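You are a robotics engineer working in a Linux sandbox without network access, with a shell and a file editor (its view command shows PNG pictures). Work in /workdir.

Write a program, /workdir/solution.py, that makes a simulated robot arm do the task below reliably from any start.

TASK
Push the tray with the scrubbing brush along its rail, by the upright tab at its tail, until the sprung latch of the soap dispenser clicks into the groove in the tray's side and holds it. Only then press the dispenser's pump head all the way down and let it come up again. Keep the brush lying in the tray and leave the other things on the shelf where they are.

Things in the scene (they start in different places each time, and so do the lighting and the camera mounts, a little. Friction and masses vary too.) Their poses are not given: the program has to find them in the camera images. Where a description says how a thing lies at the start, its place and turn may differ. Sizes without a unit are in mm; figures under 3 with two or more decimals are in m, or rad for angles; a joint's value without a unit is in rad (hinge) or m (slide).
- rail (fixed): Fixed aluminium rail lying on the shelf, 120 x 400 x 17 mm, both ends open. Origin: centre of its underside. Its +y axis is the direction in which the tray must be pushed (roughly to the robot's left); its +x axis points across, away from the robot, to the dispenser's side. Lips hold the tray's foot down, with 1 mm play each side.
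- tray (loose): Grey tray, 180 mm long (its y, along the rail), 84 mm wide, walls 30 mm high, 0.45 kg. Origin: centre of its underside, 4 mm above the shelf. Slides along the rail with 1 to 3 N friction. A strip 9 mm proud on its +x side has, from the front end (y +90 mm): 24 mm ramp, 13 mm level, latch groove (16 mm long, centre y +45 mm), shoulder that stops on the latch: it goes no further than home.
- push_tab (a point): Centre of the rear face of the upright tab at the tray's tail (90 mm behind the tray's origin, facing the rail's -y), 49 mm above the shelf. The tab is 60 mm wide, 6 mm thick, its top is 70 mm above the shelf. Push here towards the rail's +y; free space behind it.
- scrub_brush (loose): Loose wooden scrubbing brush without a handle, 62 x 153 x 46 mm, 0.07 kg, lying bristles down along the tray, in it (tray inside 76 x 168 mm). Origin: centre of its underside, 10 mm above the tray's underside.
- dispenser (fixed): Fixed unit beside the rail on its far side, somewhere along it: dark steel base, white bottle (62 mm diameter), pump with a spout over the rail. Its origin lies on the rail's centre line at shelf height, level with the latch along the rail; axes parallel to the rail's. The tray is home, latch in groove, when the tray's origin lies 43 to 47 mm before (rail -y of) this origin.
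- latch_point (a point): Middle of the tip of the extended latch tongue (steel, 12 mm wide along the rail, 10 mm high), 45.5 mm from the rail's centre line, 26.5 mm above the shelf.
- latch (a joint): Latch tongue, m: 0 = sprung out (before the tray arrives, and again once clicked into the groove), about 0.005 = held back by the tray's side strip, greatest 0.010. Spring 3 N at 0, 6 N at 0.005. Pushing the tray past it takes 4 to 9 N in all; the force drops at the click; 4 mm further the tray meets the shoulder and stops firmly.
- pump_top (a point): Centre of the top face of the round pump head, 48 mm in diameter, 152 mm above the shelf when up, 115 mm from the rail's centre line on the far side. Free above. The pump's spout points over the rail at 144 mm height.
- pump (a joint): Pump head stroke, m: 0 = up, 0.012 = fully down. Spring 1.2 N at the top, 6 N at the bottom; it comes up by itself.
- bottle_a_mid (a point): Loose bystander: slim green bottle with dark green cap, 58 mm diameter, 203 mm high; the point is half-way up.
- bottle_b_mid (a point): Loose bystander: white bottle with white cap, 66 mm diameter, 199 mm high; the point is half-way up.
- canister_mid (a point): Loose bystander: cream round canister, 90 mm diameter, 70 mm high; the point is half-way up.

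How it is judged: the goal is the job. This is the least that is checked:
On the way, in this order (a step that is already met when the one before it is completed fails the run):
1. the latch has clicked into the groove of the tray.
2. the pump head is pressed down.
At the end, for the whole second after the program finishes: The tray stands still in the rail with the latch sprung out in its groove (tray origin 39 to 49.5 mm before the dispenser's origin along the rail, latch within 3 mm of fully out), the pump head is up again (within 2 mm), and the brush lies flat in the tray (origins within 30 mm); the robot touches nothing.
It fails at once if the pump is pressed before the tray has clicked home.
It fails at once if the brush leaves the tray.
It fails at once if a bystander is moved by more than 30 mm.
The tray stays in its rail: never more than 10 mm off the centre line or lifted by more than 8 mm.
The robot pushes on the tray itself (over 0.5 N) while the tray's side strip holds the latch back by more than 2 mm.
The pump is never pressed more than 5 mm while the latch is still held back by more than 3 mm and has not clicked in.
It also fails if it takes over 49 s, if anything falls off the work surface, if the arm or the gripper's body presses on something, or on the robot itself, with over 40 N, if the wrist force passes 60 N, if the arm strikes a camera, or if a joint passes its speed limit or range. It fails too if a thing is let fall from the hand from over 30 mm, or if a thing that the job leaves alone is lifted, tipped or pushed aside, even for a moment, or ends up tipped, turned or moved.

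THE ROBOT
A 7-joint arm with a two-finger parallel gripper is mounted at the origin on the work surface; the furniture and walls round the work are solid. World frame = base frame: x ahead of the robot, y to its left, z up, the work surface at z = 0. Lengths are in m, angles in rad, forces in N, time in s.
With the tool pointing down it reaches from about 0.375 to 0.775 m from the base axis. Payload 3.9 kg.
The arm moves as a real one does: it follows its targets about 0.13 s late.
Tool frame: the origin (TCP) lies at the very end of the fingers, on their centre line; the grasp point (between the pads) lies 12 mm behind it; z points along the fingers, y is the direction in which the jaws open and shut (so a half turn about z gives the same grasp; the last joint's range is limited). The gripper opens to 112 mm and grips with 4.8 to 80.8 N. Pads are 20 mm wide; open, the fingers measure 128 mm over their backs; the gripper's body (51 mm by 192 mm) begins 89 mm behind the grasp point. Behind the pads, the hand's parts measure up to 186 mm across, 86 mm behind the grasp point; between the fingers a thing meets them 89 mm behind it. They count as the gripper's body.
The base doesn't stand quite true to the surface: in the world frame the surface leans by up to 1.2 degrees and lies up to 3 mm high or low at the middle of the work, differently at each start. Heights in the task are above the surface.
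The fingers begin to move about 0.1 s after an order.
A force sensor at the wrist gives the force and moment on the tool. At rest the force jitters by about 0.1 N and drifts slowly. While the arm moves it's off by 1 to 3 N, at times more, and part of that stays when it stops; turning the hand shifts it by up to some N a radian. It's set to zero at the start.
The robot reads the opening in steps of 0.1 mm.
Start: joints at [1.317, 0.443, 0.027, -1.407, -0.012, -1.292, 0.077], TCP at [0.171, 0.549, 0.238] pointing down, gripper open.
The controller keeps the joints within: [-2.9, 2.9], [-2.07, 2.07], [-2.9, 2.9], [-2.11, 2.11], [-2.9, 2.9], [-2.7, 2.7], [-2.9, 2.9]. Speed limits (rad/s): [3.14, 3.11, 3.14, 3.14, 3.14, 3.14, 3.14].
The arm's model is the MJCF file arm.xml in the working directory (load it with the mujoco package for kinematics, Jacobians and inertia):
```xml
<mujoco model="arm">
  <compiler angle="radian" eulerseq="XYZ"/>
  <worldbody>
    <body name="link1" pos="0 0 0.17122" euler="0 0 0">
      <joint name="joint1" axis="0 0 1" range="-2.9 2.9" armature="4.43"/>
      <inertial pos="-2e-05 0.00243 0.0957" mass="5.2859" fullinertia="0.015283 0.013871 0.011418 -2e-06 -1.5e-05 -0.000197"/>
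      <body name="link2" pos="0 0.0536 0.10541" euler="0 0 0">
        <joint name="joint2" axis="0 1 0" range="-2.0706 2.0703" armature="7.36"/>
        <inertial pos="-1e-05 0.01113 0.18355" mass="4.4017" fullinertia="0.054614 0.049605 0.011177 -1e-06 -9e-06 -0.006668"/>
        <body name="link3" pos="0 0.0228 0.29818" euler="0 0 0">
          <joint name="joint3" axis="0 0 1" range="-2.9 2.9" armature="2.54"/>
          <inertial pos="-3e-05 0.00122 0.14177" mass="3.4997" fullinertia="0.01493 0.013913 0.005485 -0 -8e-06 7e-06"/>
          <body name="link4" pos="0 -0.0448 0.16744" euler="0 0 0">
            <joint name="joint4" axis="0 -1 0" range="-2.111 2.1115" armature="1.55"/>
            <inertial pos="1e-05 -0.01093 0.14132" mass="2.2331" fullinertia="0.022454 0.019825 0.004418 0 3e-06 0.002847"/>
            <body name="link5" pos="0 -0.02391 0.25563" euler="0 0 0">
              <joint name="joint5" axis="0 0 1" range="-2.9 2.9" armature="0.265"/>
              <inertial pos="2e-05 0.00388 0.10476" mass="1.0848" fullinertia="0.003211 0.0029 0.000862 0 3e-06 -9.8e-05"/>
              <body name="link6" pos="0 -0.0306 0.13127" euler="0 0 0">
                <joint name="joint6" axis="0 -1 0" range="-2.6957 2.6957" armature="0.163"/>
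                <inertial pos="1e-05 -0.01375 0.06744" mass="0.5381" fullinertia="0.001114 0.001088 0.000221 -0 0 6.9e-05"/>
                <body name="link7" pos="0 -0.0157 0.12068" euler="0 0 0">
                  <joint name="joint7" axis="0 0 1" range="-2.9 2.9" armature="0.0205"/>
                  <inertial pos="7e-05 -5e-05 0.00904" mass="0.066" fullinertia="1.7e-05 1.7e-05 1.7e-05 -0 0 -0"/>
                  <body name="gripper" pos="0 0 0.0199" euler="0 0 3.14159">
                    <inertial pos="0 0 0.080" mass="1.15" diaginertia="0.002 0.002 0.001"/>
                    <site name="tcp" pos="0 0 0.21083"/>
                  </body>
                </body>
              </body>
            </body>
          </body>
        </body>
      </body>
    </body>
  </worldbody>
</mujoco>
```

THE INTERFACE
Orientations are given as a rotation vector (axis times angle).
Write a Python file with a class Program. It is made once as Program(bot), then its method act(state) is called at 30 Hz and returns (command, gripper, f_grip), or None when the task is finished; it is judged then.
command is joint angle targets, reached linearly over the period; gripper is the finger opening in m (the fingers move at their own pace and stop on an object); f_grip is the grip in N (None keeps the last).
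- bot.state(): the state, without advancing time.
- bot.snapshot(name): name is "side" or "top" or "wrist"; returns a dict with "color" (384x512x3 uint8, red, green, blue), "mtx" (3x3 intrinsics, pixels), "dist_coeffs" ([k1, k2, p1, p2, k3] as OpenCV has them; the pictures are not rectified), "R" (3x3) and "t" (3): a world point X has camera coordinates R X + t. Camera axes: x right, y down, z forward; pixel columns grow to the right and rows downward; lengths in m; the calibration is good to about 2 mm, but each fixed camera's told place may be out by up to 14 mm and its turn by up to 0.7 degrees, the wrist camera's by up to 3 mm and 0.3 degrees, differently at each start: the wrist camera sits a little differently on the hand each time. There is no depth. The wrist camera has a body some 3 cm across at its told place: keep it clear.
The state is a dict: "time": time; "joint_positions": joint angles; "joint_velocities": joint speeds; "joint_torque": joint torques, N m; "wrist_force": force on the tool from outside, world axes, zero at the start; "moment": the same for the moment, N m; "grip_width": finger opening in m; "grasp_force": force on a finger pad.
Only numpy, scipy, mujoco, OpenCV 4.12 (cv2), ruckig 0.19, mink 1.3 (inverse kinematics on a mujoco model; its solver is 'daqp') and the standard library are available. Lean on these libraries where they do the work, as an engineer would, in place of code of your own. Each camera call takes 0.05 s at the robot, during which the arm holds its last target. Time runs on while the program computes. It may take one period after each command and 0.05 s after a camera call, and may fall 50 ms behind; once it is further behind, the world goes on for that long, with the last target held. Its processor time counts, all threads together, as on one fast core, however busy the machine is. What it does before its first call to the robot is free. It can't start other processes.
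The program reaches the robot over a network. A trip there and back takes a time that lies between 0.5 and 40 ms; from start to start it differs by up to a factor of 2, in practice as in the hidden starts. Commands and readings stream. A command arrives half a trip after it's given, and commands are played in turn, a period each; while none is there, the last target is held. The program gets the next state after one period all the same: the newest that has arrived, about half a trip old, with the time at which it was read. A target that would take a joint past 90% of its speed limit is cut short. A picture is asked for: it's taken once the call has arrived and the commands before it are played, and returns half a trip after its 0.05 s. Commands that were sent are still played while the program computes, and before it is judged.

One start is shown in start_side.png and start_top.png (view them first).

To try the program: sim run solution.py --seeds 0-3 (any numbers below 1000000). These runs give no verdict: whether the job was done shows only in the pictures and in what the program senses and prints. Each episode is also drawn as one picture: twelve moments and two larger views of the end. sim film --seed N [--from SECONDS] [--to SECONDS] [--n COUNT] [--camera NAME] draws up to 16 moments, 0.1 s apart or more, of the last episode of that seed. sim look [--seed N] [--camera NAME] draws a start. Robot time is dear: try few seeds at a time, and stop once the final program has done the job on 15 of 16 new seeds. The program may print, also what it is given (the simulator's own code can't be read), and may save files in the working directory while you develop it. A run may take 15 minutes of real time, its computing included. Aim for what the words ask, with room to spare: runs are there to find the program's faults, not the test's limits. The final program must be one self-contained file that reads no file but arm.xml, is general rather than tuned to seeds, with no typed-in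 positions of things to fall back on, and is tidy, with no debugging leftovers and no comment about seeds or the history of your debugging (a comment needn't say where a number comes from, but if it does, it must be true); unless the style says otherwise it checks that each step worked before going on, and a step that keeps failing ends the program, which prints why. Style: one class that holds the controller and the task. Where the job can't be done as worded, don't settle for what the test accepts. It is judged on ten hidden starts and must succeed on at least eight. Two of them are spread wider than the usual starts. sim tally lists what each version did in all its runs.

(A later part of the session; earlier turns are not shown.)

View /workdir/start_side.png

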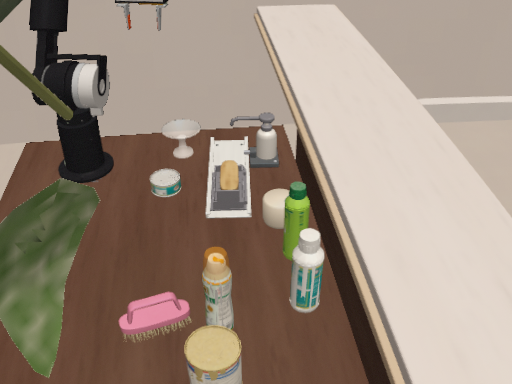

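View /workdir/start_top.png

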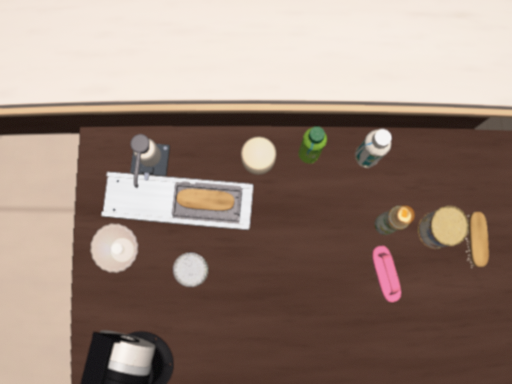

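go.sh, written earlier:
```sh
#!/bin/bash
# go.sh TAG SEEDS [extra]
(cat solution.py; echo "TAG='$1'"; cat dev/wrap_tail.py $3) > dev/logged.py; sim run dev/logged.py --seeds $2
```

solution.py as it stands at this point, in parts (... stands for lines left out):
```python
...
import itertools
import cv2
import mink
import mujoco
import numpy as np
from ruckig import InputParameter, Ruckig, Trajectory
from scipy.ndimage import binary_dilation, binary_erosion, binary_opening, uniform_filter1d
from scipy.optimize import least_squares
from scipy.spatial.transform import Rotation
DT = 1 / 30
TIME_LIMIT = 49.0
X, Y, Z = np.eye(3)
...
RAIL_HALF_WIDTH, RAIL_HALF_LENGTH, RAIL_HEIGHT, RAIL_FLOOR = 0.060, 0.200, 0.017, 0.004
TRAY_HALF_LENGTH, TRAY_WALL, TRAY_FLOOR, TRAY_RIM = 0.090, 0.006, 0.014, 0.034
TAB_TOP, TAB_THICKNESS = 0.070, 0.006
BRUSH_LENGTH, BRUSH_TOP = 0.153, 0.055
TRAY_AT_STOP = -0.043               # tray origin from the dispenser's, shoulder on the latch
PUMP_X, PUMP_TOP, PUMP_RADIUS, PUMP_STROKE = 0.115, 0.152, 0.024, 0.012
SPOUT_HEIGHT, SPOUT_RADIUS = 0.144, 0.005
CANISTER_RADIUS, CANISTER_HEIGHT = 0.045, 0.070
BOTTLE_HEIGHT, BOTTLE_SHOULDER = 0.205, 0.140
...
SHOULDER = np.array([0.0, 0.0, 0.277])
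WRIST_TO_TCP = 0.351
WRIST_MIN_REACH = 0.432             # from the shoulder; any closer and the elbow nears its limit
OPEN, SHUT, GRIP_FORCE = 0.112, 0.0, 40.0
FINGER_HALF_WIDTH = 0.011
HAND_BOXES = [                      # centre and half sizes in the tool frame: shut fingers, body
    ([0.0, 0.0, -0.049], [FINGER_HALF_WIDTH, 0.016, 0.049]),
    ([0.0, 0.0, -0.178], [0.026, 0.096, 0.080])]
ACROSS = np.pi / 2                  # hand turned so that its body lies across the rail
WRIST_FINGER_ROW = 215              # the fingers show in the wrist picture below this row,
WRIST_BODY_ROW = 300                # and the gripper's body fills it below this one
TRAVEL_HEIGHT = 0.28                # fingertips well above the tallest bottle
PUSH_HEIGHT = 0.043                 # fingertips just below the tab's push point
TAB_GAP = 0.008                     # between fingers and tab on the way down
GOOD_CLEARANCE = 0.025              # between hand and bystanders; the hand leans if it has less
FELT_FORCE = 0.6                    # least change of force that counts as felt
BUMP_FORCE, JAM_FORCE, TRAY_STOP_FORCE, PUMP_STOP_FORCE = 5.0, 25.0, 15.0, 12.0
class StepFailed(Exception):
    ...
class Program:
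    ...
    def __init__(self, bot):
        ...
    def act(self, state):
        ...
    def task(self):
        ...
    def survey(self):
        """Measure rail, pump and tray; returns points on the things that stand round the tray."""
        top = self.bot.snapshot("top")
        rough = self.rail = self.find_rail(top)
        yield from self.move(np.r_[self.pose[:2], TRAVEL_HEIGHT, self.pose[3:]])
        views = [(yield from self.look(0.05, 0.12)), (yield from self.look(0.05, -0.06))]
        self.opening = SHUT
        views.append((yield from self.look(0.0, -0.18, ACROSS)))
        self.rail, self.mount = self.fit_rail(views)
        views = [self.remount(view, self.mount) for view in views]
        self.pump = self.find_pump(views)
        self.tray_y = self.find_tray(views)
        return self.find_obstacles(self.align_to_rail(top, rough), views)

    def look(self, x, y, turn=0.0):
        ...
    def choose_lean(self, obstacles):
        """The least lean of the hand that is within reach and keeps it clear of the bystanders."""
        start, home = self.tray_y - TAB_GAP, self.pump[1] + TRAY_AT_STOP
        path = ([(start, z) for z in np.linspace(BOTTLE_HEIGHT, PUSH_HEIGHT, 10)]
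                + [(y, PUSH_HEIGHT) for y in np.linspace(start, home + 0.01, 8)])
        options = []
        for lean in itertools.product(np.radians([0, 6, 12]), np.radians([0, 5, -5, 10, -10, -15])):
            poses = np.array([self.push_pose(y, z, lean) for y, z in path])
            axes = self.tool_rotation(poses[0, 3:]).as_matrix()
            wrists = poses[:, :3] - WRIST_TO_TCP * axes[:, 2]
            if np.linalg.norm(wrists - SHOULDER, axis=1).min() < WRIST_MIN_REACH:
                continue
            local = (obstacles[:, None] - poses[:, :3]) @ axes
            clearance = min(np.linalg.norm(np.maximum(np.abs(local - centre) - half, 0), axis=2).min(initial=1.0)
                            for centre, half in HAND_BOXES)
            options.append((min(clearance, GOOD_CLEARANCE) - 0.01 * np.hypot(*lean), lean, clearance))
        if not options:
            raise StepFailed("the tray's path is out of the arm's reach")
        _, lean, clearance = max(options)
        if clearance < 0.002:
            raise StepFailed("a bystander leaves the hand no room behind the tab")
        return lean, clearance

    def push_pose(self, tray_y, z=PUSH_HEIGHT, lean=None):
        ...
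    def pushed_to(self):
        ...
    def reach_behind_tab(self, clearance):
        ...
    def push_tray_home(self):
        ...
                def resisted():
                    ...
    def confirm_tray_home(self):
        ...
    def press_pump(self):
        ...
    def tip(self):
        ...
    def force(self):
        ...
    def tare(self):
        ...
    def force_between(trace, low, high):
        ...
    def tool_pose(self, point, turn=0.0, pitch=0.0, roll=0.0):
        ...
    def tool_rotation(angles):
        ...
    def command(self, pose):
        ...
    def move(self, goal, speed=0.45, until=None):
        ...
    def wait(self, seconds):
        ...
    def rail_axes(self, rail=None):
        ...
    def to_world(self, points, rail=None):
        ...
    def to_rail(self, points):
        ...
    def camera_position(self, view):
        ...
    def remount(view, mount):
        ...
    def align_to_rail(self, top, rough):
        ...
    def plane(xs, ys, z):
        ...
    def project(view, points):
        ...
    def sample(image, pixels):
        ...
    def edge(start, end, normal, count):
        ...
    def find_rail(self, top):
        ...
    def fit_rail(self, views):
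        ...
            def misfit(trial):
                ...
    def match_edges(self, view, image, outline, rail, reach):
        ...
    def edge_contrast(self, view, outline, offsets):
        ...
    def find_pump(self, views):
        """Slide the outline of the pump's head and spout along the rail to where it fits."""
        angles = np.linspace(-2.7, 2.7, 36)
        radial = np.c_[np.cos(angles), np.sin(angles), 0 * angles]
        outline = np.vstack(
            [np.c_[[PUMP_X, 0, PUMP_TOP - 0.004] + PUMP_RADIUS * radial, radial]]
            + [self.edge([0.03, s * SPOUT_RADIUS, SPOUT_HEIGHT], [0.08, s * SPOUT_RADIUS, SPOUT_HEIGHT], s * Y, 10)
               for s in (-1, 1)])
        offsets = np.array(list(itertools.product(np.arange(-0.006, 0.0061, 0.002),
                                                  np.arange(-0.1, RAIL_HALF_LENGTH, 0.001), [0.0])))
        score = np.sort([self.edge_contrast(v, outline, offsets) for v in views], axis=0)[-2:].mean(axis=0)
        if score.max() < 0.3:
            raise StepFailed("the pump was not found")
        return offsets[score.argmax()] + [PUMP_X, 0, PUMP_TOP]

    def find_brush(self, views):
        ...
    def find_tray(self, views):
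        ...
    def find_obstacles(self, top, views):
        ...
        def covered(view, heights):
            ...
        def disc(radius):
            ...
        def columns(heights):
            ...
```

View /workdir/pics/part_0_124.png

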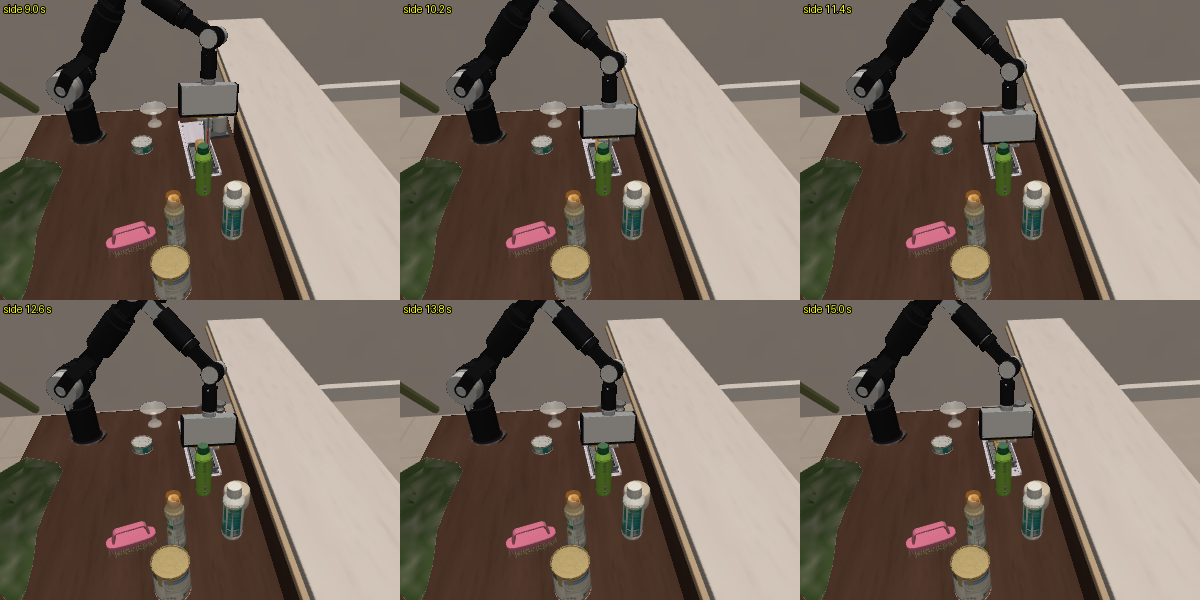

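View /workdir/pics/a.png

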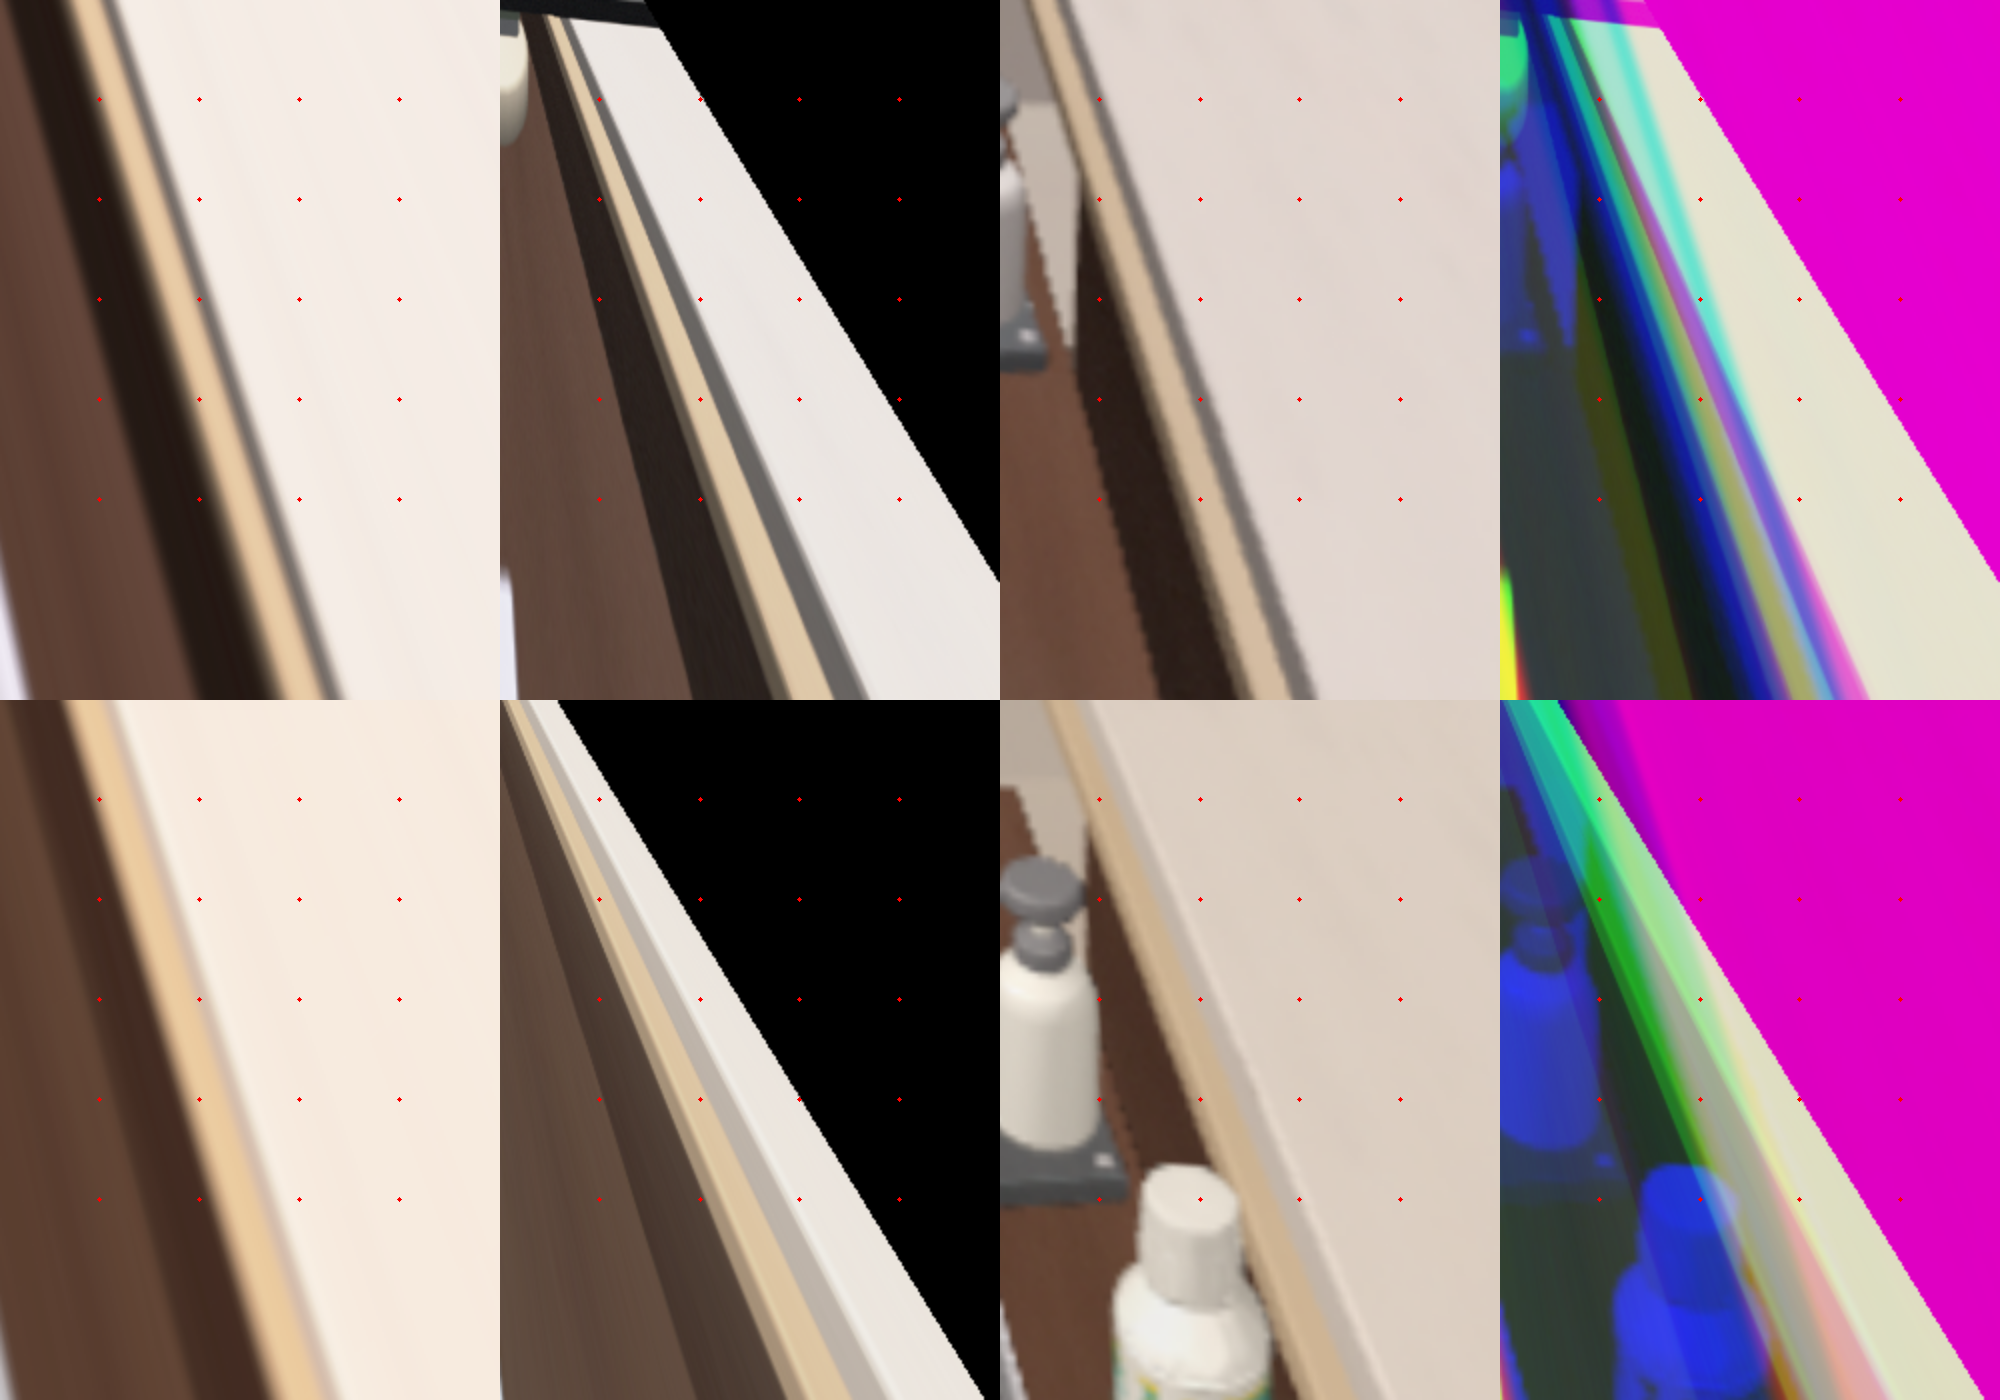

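```bash
cd /workdir; python - <<'E'
s=open('solution.py').read()
s=s.replace("self.look(0.05, -0.06))]","self.look(0.05, -0.045))]")
s=s.replace('''        score = np.sort([self.edge_contrast(v, outline, offsets) for v in views], axis=0)[-2:].mean(axis=0)
        if score.max() < 0.3:
            raise StepFailed("the pump was not found")
        return offsets[score.argmax()] + [PUMP_X, 0, PUMP_TOP]
''','''        scores = np.array([self.edge_contrast(view, outline, offsets) for view in views])
        best = scores.sum(axis=0).argmax()
        if scores[:, best].max() < 0.35:
            raise StepFailed("the pump was not found")
        return offsets[best] + [PUMP_X, 0, PUMP_TOP]
''')
s=s.replace("- 0.01 * np.hypot(*lean)","- 0.02 * np.hypot(*lean)")
open('solution.py','w').write(s)
E
cat > dev/pumpchk.py <<'E'
import sys,pickle,glob;sys.path.insert(0,'.')
from solution import *
np.set_printoptions(precision=3,suppress=True)
class B:
    def state(s): return {'joint_positions':[1.317, 0.443, 0.027, -1.407, -0.012, -1.292, 0.077]}
class P(Program):
    def edge_contrast(s,v,o,f):
        r=super().edge_contrast(v,o,f); s.r.append(r); s.f=f; return r
for f in sorted(glob.glob('data/[rs][12]_*')):
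    d=pickle.load(open(f,'rb'));p=P(B());p.rail=d['rail'];p.r=[]
    q=p.find_pump([p.remount(v,d['mount']) for v in d['wrist'][:3]]); r=np.array(p.r); far=abs(p.f[:,1]-q[1])>.015
    print(q-d['pump'],r[:,r.sum(0).argmax()],r.sum(0).max(),r.sum(0)[far].max(),r[:,far].max())
E
python dev/pumpchk.py
cat > dev/fault.py <<'E'
_Q=Program
class Program(_Q):
    n=0
    def choose_lean(s,o):
        r=super().choose_lean(o); s.tray_y+=0.010; return r
    def force(s):
        f=super().force()
        if s.pump is not None and s.n==0 and s.tip()[2]<0.05 and s.pushed_to()>s.pump[1]-0.068:
            s.k=getattr(s,'k',0)+1
            if s.k>3: s.n=1
            return f+[0,-30,0]
        return f
    def tare(s):
        s.notes.append(('tare',round(s.state['time'],1))); yield from super().tare()
E
dev/go.sh f1 121 dev/fault.py; cat solution.py
```

```text
[0. 0. 0.] [0.562 0.588 0.   ] 1.1500958 0.48642644 0.30920294
[0. 0. 0.] [0.587 0.595 0.   ] 1.1829314 0.45038822 0.3188378
[0. 0. 0.] [0.639 0.583 0.   ] 1.2221894 0.4812252 0.2733371
[0. 0. 0.] [0.49  0.605 0.   ] 1.0946459 0.45907134 0.28256893
[0. 0. 0.] [0.632 0.574 0.   ] 1.2055545 0.44497535 0.3147524
[0. 0. 0.] [0.497 0.491 0.   ] 0.9883922 0.4356092 0.28753206
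[0. 0. 0.] [0.46  0.658 0.   ] 1.11763 0.43988007 0.28509256
[0. 0. 0.] [0.534 0.594 0.   ] 1.1286535 0.4512977 0.2648699
[0. 0. 0.] [0.629 0.573 0.   ] 1.201826 0.4471826 0.318811
[0. 0. 0.] [0.488 0.516 0.   ] 1.0041834 0.42629832 0.2850887
seed 121: ran (40.07 s, 0.62 s of it while the program computed)
  peaks (forces smoothed over 0.04 s; joint_speed as a share of its limit): {'wrist_N': 19.24, 'joint_speed': 0.55}
  printed:
    Done: the tray is latched and the pump was pressed.
    f1_4537_448 rail [ 0.4537 -0.0448  0.0024  0.0278  0.004 ] pump [0.115 0.083 0.152] lean [0. 0.] 
      [('tray-home', -149.5), ('clear', 36.4), ('tare', 8.9), ('tare', 11.5), ('F', 4.54), ('F', 5.53), ('tare', 18.2), ('F', 3.61), ('F', 1.47), ('tray-home', 0.5), ('tare', 30.2), ('F', 1.59), ('F', 0.07)]
seed 121 drawn, picture: /workdir/pics/film_27_121.png
1 run
"""Push the brush tray home into the dispenser's latch, then press the pump once.

The top camera finds the rail roughly; the wrist camera then measures rail, pump and tray.
The push and the press are made with shut fingers and are ended by the wrist force.
"""
import itertools

import cv2
import mink
import mujoco
import numpy as np
from ruckig import InputParameter, Ruckig, Trajectory
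from scipy.ndimage import binary_dilation, binary_erosion, binary_opening, uniform_filter1d
from scipy.optimize import least_squares
from scipy.spatial.transform import Rotation

DT = 1 / 30
TIME_LIMIT = 49.0
X, Y, Z = np.eye(3)

# Things, in the rail's frame (x across, y along, z above the shelf).
RAIL_HALF_WIDTH, RAIL_HALF_LENGTH, RAIL_HEIGHT, RAIL_FLOOR = 0.060, 0.200, 0.017, 0.004
TRAY_HALF_LENGTH, TRAY_WALL, TRAY_FLOOR, TRAY_RIM = 0.090, 0.006, 0.014, 0.034
TAB_TOP, TAB_THICKNESS = 0.070, 0.006
BRUSH_LENGTH, BRUSH_TOP = 0.153, 0.055
TRAY_AT_STOP = -0.043               # tray origin from the dispenser's, shoulder on the latch
PUMP_X, PUMP_TOP, PUMP_RADIUS, PUMP_STROKE = 0.115, 0.152, 0.024, 0.012
SPOUT_HEIGHT, SPOUT_RADIUS = 0.144, 0.005
CANISTER_RADIUS, CANISTER_HEIGHT = 0.045, 0.070
BOTTLE_HEIGHT, BOTTLE_SHOULDER = 0.205, 0.140

# The arm and the hand.
SHOULDER = np.array([0.0, 0.0, 0.277])
WRIST_TO_TCP = 0.351
WRIST_MIN_REACH = 0.432             # from the shoulder; any closer and the elbow nears its limit
OPEN, SHUT, GRIP_FORCE = 0.112, 0.0, 40.0
FINGER_HALF_WIDTH = 0.011
HAND_BOXES = [                      # centre and half sizes in the tool frame: shut fingers, body
    ([0.0, 0.0, -0.049], [FINGER_HALF_WIDTH, 0.016, 0.049]),
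    ([0.0, 0.0, -0.178], [0.026, 0.096, 0.080])]
ACROSS = np.pi / 2                  # hand turned so that its body lies across the rail
WRIST_FINGER_ROW = 215              # the fingers show in the wrist picture below this row,
WRIST_BODY_ROW = 300                # and the gripper's body fills it below this one

TRAVEL_HEIGHT = 0.28                # fingertips well above the tallest bottle
PUSH_HEIGHT = 0.043                 # fingertips just below the tab's push point
TAB_GAP = 0.008                     # between fingers and tab on the way down
GOOD_CLEARANCE = 0.025              # between hand and bystanders; the hand leans if it has less
FELT_FORCE = 0.6                    # least change of force that counts as felt
BUMP_FORCE, JAM_FORCE, TRAY_STOP_FORCE, PUMP_STOP_FORCE = 5.0, 25.0, 15.0, 12.0


class StepFailed(Exception):
    """A step did not work and the task cannot go on."""


class Program:
    """Controller and task. The task is a generator that yields one joint target a period.

    A pose is (x, y, z, yaw, pitch, roll) of the TCP in the world; with all three angles zero
    the tool points down and its x axis, the wrist camera's side, points ahead.
    """

    def __init__(self, bot):
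        model = mujoco.MjModel.from_xml_path("arm.xml")
        self.commanded = mink.Configuration(model)
        self.measured = mink.Configuration(model)
        self.tool_task = mink.FrameTask("tcp", "site", position_cost=1.0, orientation_cost=0.5)
        self.limits = [mink.ConfigurationLimit(model, min_distance_from_limits=0.02)]

        self.bot = bot
        self.state = bot.state()
        self.commanded.update(np.array(self.state["joint_positions"]))
        start = self.commanded.get_transform_frame_to_world("tcp", "site")
        upright = Rotation.from_matrix(start.rotation().as_matrix()) * Rotation.from_rotvec(np.pi * X)
        self.pose = np.r_[start.translation(), upright.as_euler("ZYX")]
        self.opening = OPEN
        self.force_zero = np.zeros(3)
        self.rail = None            # x, y, z, yaw, slope along the rail
        self.mount = np.zeros(6)    # correction to the wrist camera's told pose
        self.pump = None            # pump top, in the rail's frame
        self.tray_y = None          # tray origin along the rail
        self.lean = (0.0, 0.0)      # the hand's pitch and roll for the push
        self.steps = self.task()

    def act(self, state):
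        self.state = state
        try:
            target = next(self.steps, None)
        except StepFailed as failure:
            print(f"Stopped at {state['time']:.1f} s: {failure}")
            return None
        return None if target is None else (target, self.opening, GRIP_FORCE)

    # ---------------------------------------------------------------- the task

    def task(self):
        obstacles = yield from self.survey()
        self.lean, clearance = self.choose_lean(obstacles)
        yield from self.reach_behind_tab(clearance)
        yield from self.push_tray_home()
        yield from self.confirm_tray_home()
        yield from self.press_pump()
        print("Done: the tray is latched and the pump was pressed.")

    def survey(self):
        """Measure rail, pump and tray; returns points on the things that stand round the tray."""
        top = self.bot.snapshot("top")
        rough = self.rail = self.find_rail(top)
        yield from self.move(np.r_[self.pose[:2], TRAVEL_HEIGHT, self.pose[3:]])
        views = [(yield from self.look(0.05, 0.12)), (yield from self.look(0.05, -0.045))]
        self.opening = SHUT
        views.append((yield from self.look(0.0, -0.18, ACROSS)))
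        self.rail, self.mount = self.fit_rail(views)
        views = [self.remount(view, self.mount) for view in views]
        self.pump = self.find_pump(views)
        self.tray_y = self.find_tray(views)
        return self.find_obstacles(self.align_to_rail(top, rough), views)

    def look(self, x, y, turn=0.0):
        """Take a wrist picture with the hand high above a place on the rail."""
        yield from self.move(self.tool_pose([x, y, TRAVEL_HEIGHT], turn))
        yield from self.wait(0.35)
        return self.remount(self.bot.snapshot("wrist"), self.mount)

    def choose_lean(self, obstacles):
        """The least lean of the hand that is within reach and keeps it clear of the bystanders."""
        start, home = self.tray_y - TAB_GAP, self.pump[1] + TRAY_AT_STOP
        path = ([(start, z) for z in np.linspace(BOTTLE_HEIGHT, PUSH_HEIGHT, 10)]
                + [(y, PUSH_HEIGHT) for y in np.linspace(start, home + 0.01, 8)])
        options = []
        for lean in itertools.product(np.radians([0, 6, 12]), np.radians([0, 5, -5, 10, -10, -15])):
            poses = np.array([self.push_pose(y, z, lean) for y, z in path])
            axes = self.tool_rotation(poses[0, 3:]).as_matrix()
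            wrists = poses[:, :3] - WRIST_TO_TCP * axes[:, 2]
            if np.linalg.norm(wrists - SHOULDER, axis=1).min() < WRIST_MIN_REACH:
                continue
            local = (obstacles[:, None] - poses[:, :3]) @ axes
            clearance = min(np.linalg.norm(np.maximum(np.abs(local - centre) - half, 0), axis=2).min(initial=1.0)
                            for centre, half in HAND_BOXES)
            options.append((min(clearance, GOOD_CLEARANCE) - 0.02 * np.hypot(*lean), lean, clearance))
        if not options:
            raise StepFailed("the tray's path is out of the arm's reach")
        _, lean, clearance = max(options)
        if clearance < 0.002:
            raise StepFailed("a bystander leaves the hand no room behind the tab")
        return lean, clearance

    def push_pose(self, tray_y, z=PUSH_HEIGHT, lean=None):
        """Pose in which the fingers, when down, touch the tab of a tray at tray_y."""
        pitch, roll = self.lean if lean is None else lean
        behind = TRAY_HALF_LENGTH + FINGER_HALF_WIDTH + (TAB_TOP - PUSH_HEIGHT) * np.tan(pitch)
        return self.tool_pose([0.0, tray_y - behind, z], ACROSS, pitch, roll)

    def pushed_to(self):
        """Where the tray is if the fingers are touching its tab."""
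        return self.tip()[1] - self.to_rail(self.push_pose(0.0)[:3])[1]

    def reach_behind_tab(self, clearance):
        """Lower the fingers behind the tab; after a bump, try once more a little further back."""
        start = self.tray_y - TAB_GAP
        yield from self.move(self.push_pose(start, TRAVEL_HEIGHT))
        for y in (start, start - min(0.006, clearance / 2)):
            yield from self.move(self.push_pose(y, TAB_TOP + 0.012), 0.25)
            yield from self.tare()
            bumped = yield from self.move(self.push_pose(y), 0.02, lambda: np.linalg.norm(self.force()) > BUMP_FORCE)
            if not bumped:
                return
            yield from self.move(self.pose + np.r_[0.02 * Z, 0, 0, 0])
        raise StepFailed("the fingers keep bumping into something behind the tab")

    def push_tray_home(self):
        """Push the tray past the latch's click onto its shoulder, then back away from it."""
        home = self.pump[1] + TRAY_AT_STOP
        legs = [(self.tray_y + 0.005, 0.010, JAM_FORCE),    # meet the tab
                (home - 0.046, 0.035, JAM_FORCE),           # slide up to the latch
                (home - 0.014, 0.015, JAM_FORCE),           # ride over the ramp
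                (home + 0.010, 0.005, TRAY_STOP_FORCE)]     # click, then the shoulder
        for _ in range(2):
            yield from self.tare()
            trace, stopped = [], False
            for y, speed, limit in legs:
                def resisted():
                    trace.append((self.pushed_to(), -self.force()[1]))
                    return trace[-1][1] > limit

                if not stopped and y > self.pushed_to():
                    stopped = yield from self.move(self.push_pose(y), speed, resisted)
            end = self.pushed_to()
            yield from self.move(self.push_pose(end - TAB_GAP), 0.05)
            if not stopped:
                raise StepFailed("the tray did not meet its stop at the latch")
            # The stop is the shoulder if it is just where the camera puts it, or near
            # there and preceded by the click's drop in force.
            clicked = (self.force_between(trace, end - 0.011, end - 0.007)
                       - self.force_between(trace, end - 0.0045, end - 0.002)) > FELT_FORCE
            if abs(end - home) < (0.009 if clicked else 0.003):
                yield from self.move(self.push_pose(end - TAB_GAP, TRAVEL_HEIGHT))
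                return
            if self.state["time"] > TIME_LIMIT - 22:
                break
        raise StepFailed(f"the tray stops {1000 * (home - end):.0f} mm short of home")

    def confirm_tray_home(self):
        """Check by camera that the tray, with the brush in it, has stayed home after the push."""
        view = yield from self.look(0.05, self.pump[1] - 0.04)
        off = self.find_tray([view]) - self.find_pump([view])[1] - TRAY_AT_STOP
        if abs(off) > 0.008:
            raise StepFailed(f"the tray is seen {1000 * off:.0f} mm from home, so the pump is left alone")

    def press_pump(self):
        """Press the head onto its end stop, then feel it follow the fingers up again."""
        above = self.tool_pose(self.pump + 0.012 * Z)
        yield from self.move(self.tool_pose(self.pump + 0.05 * Z))
        yield from self.move(above, 0.1)
        for _ in range(2):
            yield from self.tare()
            stopped = yield from self.move(self.tool_pose(self.pump - (PUMP_STROKE + 0.01) * Z), 0.006,
                                           lambda: self.force()[2] > PUMP_STOP_FORCE)
            yield from self.wait(0.3)
            bottom, trace = self.tip()[2], []
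            top = bottom + PUMP_STROKE
            for target in self.move(self.tool_pose([*self.pump[:2], top + 0.012]), 0.012):
                yield target
                trace.append((self.tip()[2], self.force()[2]))
            # The spring must still be felt almost a whole stroke above the end stop.
            followed = (self.force_between(trace, top - 0.003, top - 0.001)
                        - self.force_between(trace, top + 0.003, top + 0.008)) > FELT_FORCE
            if stopped and followed:
                yield from self.move(self.tool_pose(self.pump + 0.06 * Z))
                yield from self.wait(0.3)
                return
            if self.state["time"] > TIME_LIMIT - 9:
                break
        raise StepFailed("the pump's full stroke and return were not felt")

    # ---------------------------------------------------------------- sensing

    def tip(self):
        """Measured TCP in the rail's frame."""
        self.measured.update(np.array(self.state["joint_positions"]))
        return self.to_rail(self.measured.get_transform_frame_to_world("tcp", "site").translation())

    def force(self):
        """Force on the tool since the last tare, in the rail's axes."""
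        return (self.state["wrist_force"] - self.force_zero) @ self.rail_axes()

    def tare(self):
        """Let the arm settle, then take the force reading as zero."""
        yield from self.wait(0.25)
        readings = []
        for target in self.wait(0.15):
            yield target
            readings.append(self.state["wrist_force"])
        self.force_zero = np.mean(readings, axis=0)

    @staticmethod
    def force_between(trace, low, high):
        """Median force of the (place, force) readings within a stretch; NaN if there are none."""
        forces = [force for place, force in trace if low <= place <= high]
        return np.median(forces) if forces else np.nan

    # ---------------------------------------------------------------- motion

    def tool_pose(self, point, turn=0.0, pitch=0.0, roll=0.0):
        """World pose with the TCP at a point of the rail's frame, turned from the rail's yaw."""
        return np.r_[self.to_world(point), self.rail[3] + turn, pitch, roll]

    @staticmethod
    def tool_rotation(angles):
        return Rotation.from_euler("ZYX", angles) * Rotation.from_rotvec(np.pi * X)

    def command(self, pose):
        """Joint target for a pose close to the last one."""
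        rotation = mink.SO3.from_matrix(self.tool_rotation(pose[3:]).as_matrix())
        self.tool_task.set_target(mink.SE3.from_rotation_and_translation(rotation, pose[:3]))
        for _ in range(3):
            step = mink.solve_ik(self.commanded, [self.tool_task], 1.0, "daqp", 1e-6, limits=self.limits)
            self.commanded.integrate_inplace(step, 1.0)
        if np.linalg.norm(self.tool_task.compute_error(self.commanded)[:3]) > 0.003:
            raise StepFailed(f"the arm cannot reach {np.round(pose[:3], 3)}")
        self.pose = pose
        return self.commanded.q.copy()

    def move(self, goal, speed=0.45, until=None):
        """Move in a straight line; returns True if until() ended the move early."""
        start, change = self.pose, goal - self.pose
        length = max(np.linalg.norm(change[:3]), 0.3 * np.linalg.norm(change[3:]), 1e-6)
        path = InputParameter(1)
        path.target_position = [length]
        path.max_velocity, path.max_acceleration, path.max_jerk = [speed], [min(1.0, 6 * speed)], [6.0]
        profile = Trajectory(1)
        Ruckig(1).calculate(path, profile)
        for t in np.arange(DT, profile.duration + DT, DT):
            if until is not None and until():
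                return True
            done = profile.at_time(min(t, profile.duration))[0][0] / length
            yield self.command(start + done * change)
        return False

    def wait(self, seconds):
        for _ in range(round(seconds / DT)):
            yield self.commanded.q.copy()

    # ---------------------------------------------------------------- geometry

    def rail_axes(self, rail=None):
        rail = self.rail if rail is None else rail
        return Rotation.from_euler("ZX", rail[3:]).as_matrix()

    def to_world(self, points, rail=None):
        rail = self.rail if rail is None else rail
        return np.asarray(points) @ self.rail_axes(rail).T + rail[:3]

    def to_rail(self, points):
        return (np.asarray(points) - self.rail[:3]) @ self.rail_axes()

    def camera_position(self, view):
        return self.to_rail(-np.asarray(view["R"]).T @ view["t"])

    @staticmethod
    def remount(view, mount):
        """The view with its camera shifted and turned by the six small numbers in mount."""
        turn = cv2.Rodrigues(mount[3:])[0]
        return {**view, "R": turn @ view["R"], "t": turn @ view["t"] + mount[:3]}

    def align_to_rail(self, top, rough):
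        """The top view moved so that the rail it showed at the rough pose lies on the measured one."""
        turn = self.rail_axes(rough) @ self.rail_axes().T
        shift = rough[:3] - turn @ self.rail[:3]
        return {**top, "R": top["R"] @ turn, "t": top["R"] @ shift + top["t"]}

    @staticmethod
    def plane(xs, ys, z):
        """Level grid of points, indexed [x, y]."""
        return np.stack(np.meshgrid(xs, ys, [z], indexing="ij"), axis=-1)[:, :, 0]

    @staticmethod
    def project(view, points):
        """Pixels of world points (any leading shape); NaN far outside the field of view."""
        local = points @ np.asarray(view["R"]).T + view["t"]
        flat = local[..., :2] / local[..., 2:]
        r2 = np.sum(flat ** 2, axis=-1, keepdims=True)
        k1, k2, _, _, k3 = view["dist_coeffs"]
        mtx = np.asarray(view["mtx"])
        pixels = flat * (1 + r2 * (k1 + r2 * (k2 + r2 * k3))) * np.diag(mtx)[:2] + mtx[:2, 2]
        return np.where(r2 < 1.0, pixels, np.nan)

    @staticmethod
    def sample(image, pixels):
        """Interpolate a float image at a 2-D array of pixels; NaN outside the picture."""
        pixels = np.nan_to_num(pixels, nan=-9.0).astype(np.float32)
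        return cv2.remap(image, pixels, None, cv2.INTER_LINEAR, borderValue=(np.nan,) * 4)

    @staticmethod
    def edge(start, end, normal, count):
        """Points along a straight edge, each row (point, outward normal)."""
        return np.c_[np.linspace(start, end, count), np.tile(normal, (count, 1))]

    # ---------------------------------------------------------------- vision

    def find_rail(self, top):
        """Rough rail pose: the bright rectangle of the rail's size in the top picture."""
        cell = 0.003
        image = np.log(top["color"].min(axis=2).astype(np.float32) + 20)
        grid = self.plane(np.arange(0.1, 0.9, cell), np.arange(-0.7, 0.7, cell), RAIL_HEIGHT)
        wide, long = round(RAIL_HALF_WIDTH / cell), round(RAIL_HALF_LENGTH / cell)
        best_score, best = 0.0, None
        for yaw in np.radians(np.arange(-30, 31, 2)):
            points = grid @ Rotation.from_rotvec(yaw * Z).as_matrix().T
            plan = self.sample(image, self.project(top, points))
            across, along = (np.clip(np.nan_to_num(g), -0.35, 0.35) for g in np.gradient(plan))
            across, along = cv2.blur(across, (2 * long - 1, 1)), cv2.blur(along, (1, 2 * wide - 1))
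            sides = np.stack([np.roll(across, wide, 0), -np.roll(across, -wide, 0),
                              np.roll(along, long, 1), -np.roll(along, -long, 1)])
            score = sides.mean(axis=0) + np.sort(sides, axis=0)[1]
            peak = np.unravel_index(score.argmax(), score.shape)
            if score[peak] > best_score:
                best_score, best = score[peak], np.r_[points[peak][:2], 0.0, yaw, 0.0]
        if best_score < 0.3:
            raise StepFailed("the rail was not found in the top picture")
        return best

    def fit_rail(self, views):
        """Fit the rail's pose and the wrist camera's mounting error to the rail's outline.

        The pictures must be taken at two turns of the hand to tell the one from the other.
        """
        w, n, h = RAIL_HALF_WIDTH, RAIL_HALF_LENGTH, RAIL_HEIGHT
        outline = np.vstack(
            [self.edge([s * w, -0.19, h], [s * w, 0.19, h], s * X, 40) for s in (-1, 1)]
            + [self.edge([-0.04, s * n, RAIL_FLOOR], [0.04, s * n, RAIL_FLOOR], s * Y, 12) for s in (-1, 1)]
            + [self.edge([lip * 0.052, s * n, h], [lip * 0.057, s * n, h], s * Y, 4)
               for s in (-1, 1) for lip in (-1, 1)])
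        images = [cv2.GaussianBlur(v["color"][:WRIST_BODY_ROW].min(axis=2).astype(np.float32), (0, 0), 0.8)
                  for v in views]
        spread = np.r_[np.inf, np.inf, 0.01, np.inf, 0.02, [0.002] * 3, [0.003] * 3]
        guess = np.r_[self.rail, np.zeros(6)]
        for reach, scale in ((35, 8.0), (10, 2.0), (4, 1.0)):
            matches = [self.match_edges(self.remount(v, guess[5:]), image, outline, guess[:5], reach)
                       for v, image in zip(views, images)]

            def misfit(trial):
                errors = [(self.project(self.remount(v, trial[5:]), self.to_world(points, trial[:5])) - found) * normal
                          for v, (points, found, normal) in zip(views, matches)]
                errors = np.vstack(errors).sum(axis=1) / scale
                return np.r_[scale * np.sign(errors) * np.sqrt(np.log1p(errors ** 2)), trial / spread]

            fit = least_squares(misfit, guess, x_scale=0.01, ftol=1e-4, max_nfev=30)
            guess = fit.x
        if np.sum(np.abs(fit.fun) < 1.0) < 120 or abs(guess[2]) > 0.02:
            raise StepFailed("the rail's outline does not fit the wrist pictures")
        return guess[:5], guess[5:]

    def match_edges(self, view, image, outline, rail, reach):
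        """For each outline point, the sharpest bright-to-dark step within reach pixels."""
        points = outline[:, :3]
        pixels = self.project(view, self.to_world(points, rail))
        normal = self.project(view, self.to_world(points + 0.001 * outline[:, 3:], rail)) - pixels
        normal /= np.linalg.norm(normal, axis=1, keepdims=True)
        shifts = np.arange(-reach, reach + 0.1, 0.25)
        profile = self.sample(image, pixels[:, None] + shifts[:, None] * normal[:, None])
        drop = np.nan_to_num(profile[:, :-8] - profile[:, 8:])
        found = pixels + shifts[4 + drop.argmax(axis=1), None] * normal
        good = drop.max(axis=1) > 0.25 * np.nan_to_num(profile, nan=1.0).max(axis=1)
        return points[good], found[good], normal[good]

    def edge_contrast(self, view, outline, offsets):
        """Mean contrast across an outline (in the rail's frame) for each offset of it."""
        image = np.log(view["color"][:WRIST_BODY_ROW].astype(np.float32) + 20)
        points, step = outline[:, :3] + offsets[:, None], 0.0012 * outline[:, 3:]
        inner, outer = (self.sample(image, self.project(view, self.to_world(points + s * step))) for s in (-1, 1))
        return np.sqrt(np.nan_to_num(np.abs(outer - inner).mean(axis=2))).mean(axis=1)

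    def find_pump(self, views):
        """Slide the outline of the pump's head and spout along the rail to where it fits."""
        angles = np.linspace(-2.7, 2.7, 36)
        radial = np.c_[np.cos(angles), np.sin(angles), 0 * angles]
        outline = np.vstack(
            [np.c_[[PUMP_X, 0, PUMP_TOP - 0.004] + PUMP_RADIUS * radial, radial]]
            + [self.edge([0.03, s * SPOUT_RADIUS, SPOUT_HEIGHT], [0.08, s * SPOUT_RADIUS, SPOUT_HEIGHT], s * Y, 10)
               for s in (-1, 1)])
        offsets = np.array(list(itertools.product(np.arange(-0.006, 0.0061, 0.002),
                                                  np.arange(-0.1, RAIL_HALF_LENGTH, 0.001), [0.0])))
        scores = np.array([self.edge_contrast(view, outline, offsets) for view in views])
        best = scores.sum(axis=0).argmax()
        if scores[:, best].max() < 0.35:
            raise StepFailed("the pump was not found")
        return offsets[best] + [PUMP_X, 0, PUMP_TOP]

    def find_brush(self, views):
        """Place of the wooden brush along the rail, from the picture that shows most of it."""
        cell = 0.002
        ys = np.arange(-0.22, 0.22, cell)
        grid = self.to_world(self.plane(np.arange(-0.034, 0.035, cell), ys, BRUSH_TOP))
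        cover = []
        for view in views:
            hsv = cv2.cvtColor(view["color"][:WRIST_BODY_ROW], cv2.COLOR_RGB2HSV)
            wood = cv2.inRange(hsv, (12, 55, 130), (32, 200, 255)).astype(np.float32)
            rows = np.mean(self.sample(wood, self.project(view, grid)) > 127, axis=0)
            cover.append(uniform_filter1d(rows, round(BRUSH_LENGTH / cell), mode="constant"))
        cover = np.max(cover, axis=0)
        if cover.max() < 0.25:
            raise StepFailed("the brush was not seen on the rail")
        return ys[cover.argmax()]

    def find_tray(self, views):
        """Tray origin along the rail: slide the outline of its nose and tab about the brush."""
        places = self.find_brush(views) + np.arange(-0.02, 0.02, 0.0005)
        n = TRAY_HALF_LENGTH
        tops = [(-n, TAB_TOP), (TAB_THICKNESS - n, TAB_TOP), (n, TRAY_RIM), (n - TRAY_WALL, TRAY_RIM)]
        score = 0.0
        for view in views:
            from_ahead = self.camera_position(view)[1] > places.mean() + n
            foot = (n, RAIL_FLOOR) if from_ahead else (n - TRAY_WALL, TRAY_FLOOR)
            outline = np.vstack([self.edge([-0.027, y, z], [0.027, y, z], Y, 12) for y, z in tops + [foot]])
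            score = score + self.edge_contrast(view, outline, np.outer(places, Y)) / len(views)
        if score.max() < 0.2:
            raise StepFailed("the tray was not found")
        return places[score.argmax()]

    def find_obstacles(self, top, views):
        """World points on whatever stands beside or behind the tray's path.

        A place is taken if no picture shows bare shelf through the column above it. The
        canister is told from the tall bottles by its width in the top picture.
        """
        cell = 0.003
        tab_y = self.tray_y - TRAY_HALF_LENGTH
        ground = self.plane(np.arange(-0.18, 0.18, cell), np.arange(tab_y - 0.16, self.pump[1] - 0.06, cell), 0.0)
        on_rail = ((np.abs(ground[..., 0]) < RAIL_HALF_WIDTH + 0.006)
                   & (ground[..., 1] > min(tab_y, -RAIL_HALF_LENGTH) - 0.008))
        beside_rail = self.plane([-0.09, -0.08, 0.08], np.linspace(-0.25, 0.2, 60), 0.0)

        def covered(view, heights):
            picture = view["color"] if view is top else view["color"][:WRIST_FINGER_ROW]
            red, green, _ = cv2.split(cv2.GaussianBlur(picture.astype(np.float32), (0, 0), 0.8) + 1)
            shade = np.dstack([green / red, np.log(green)])
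            shelf = np.nanmedian(self.sample(shade, self.project(view, self.to_world(beside_rail))), axis=(0, 1))
            seen = np.array([self.sample(shade, self.project(view, self.to_world(ground + z * Z))) for z in heights])
            bare = (np.abs(seen[..., 0] - shelf[0]) < 0.09) & (seen[..., 1] < shelf[1] + 0.35)
            return ~bare.any(axis=0)

        def disc(radius):
            return cv2.getStructuringElement(cv2.MORPH_ELLIPSE, (2 * round(radius / cell) + 1,) * 2)

        def columns(heights):
            return binary_opening(np.all([covered(v, heights) for v in [top] + views], axis=0) & ~on_rail, disc(0.009))

        wide = binary_erosion(covered(top, [CANISTER_HEIGHT]), disc(CANISTER_RADIUS - 0.006))
        low = columns(np.linspace(0.01, CANISTER_HEIGHT - 0.01, 3))
        tall = columns(np.linspace(0.01, BOTTLE_SHOULDER, 5)) & ~binary_dilation(wide, disc(CANISTER_RADIUS + 0.003))
        points = [ground[taken & ~binary_erosion(taken)] + z * Z
                  for taken, heights in ((low, (PUSH_HEIGHT, CANISTER_HEIGHT)),
                                         (tall, np.linspace(0.1, BOTTLE_HEIGHT, 6)))
                  for z in heights]
        return self.to_world(np.vstack(points))
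```

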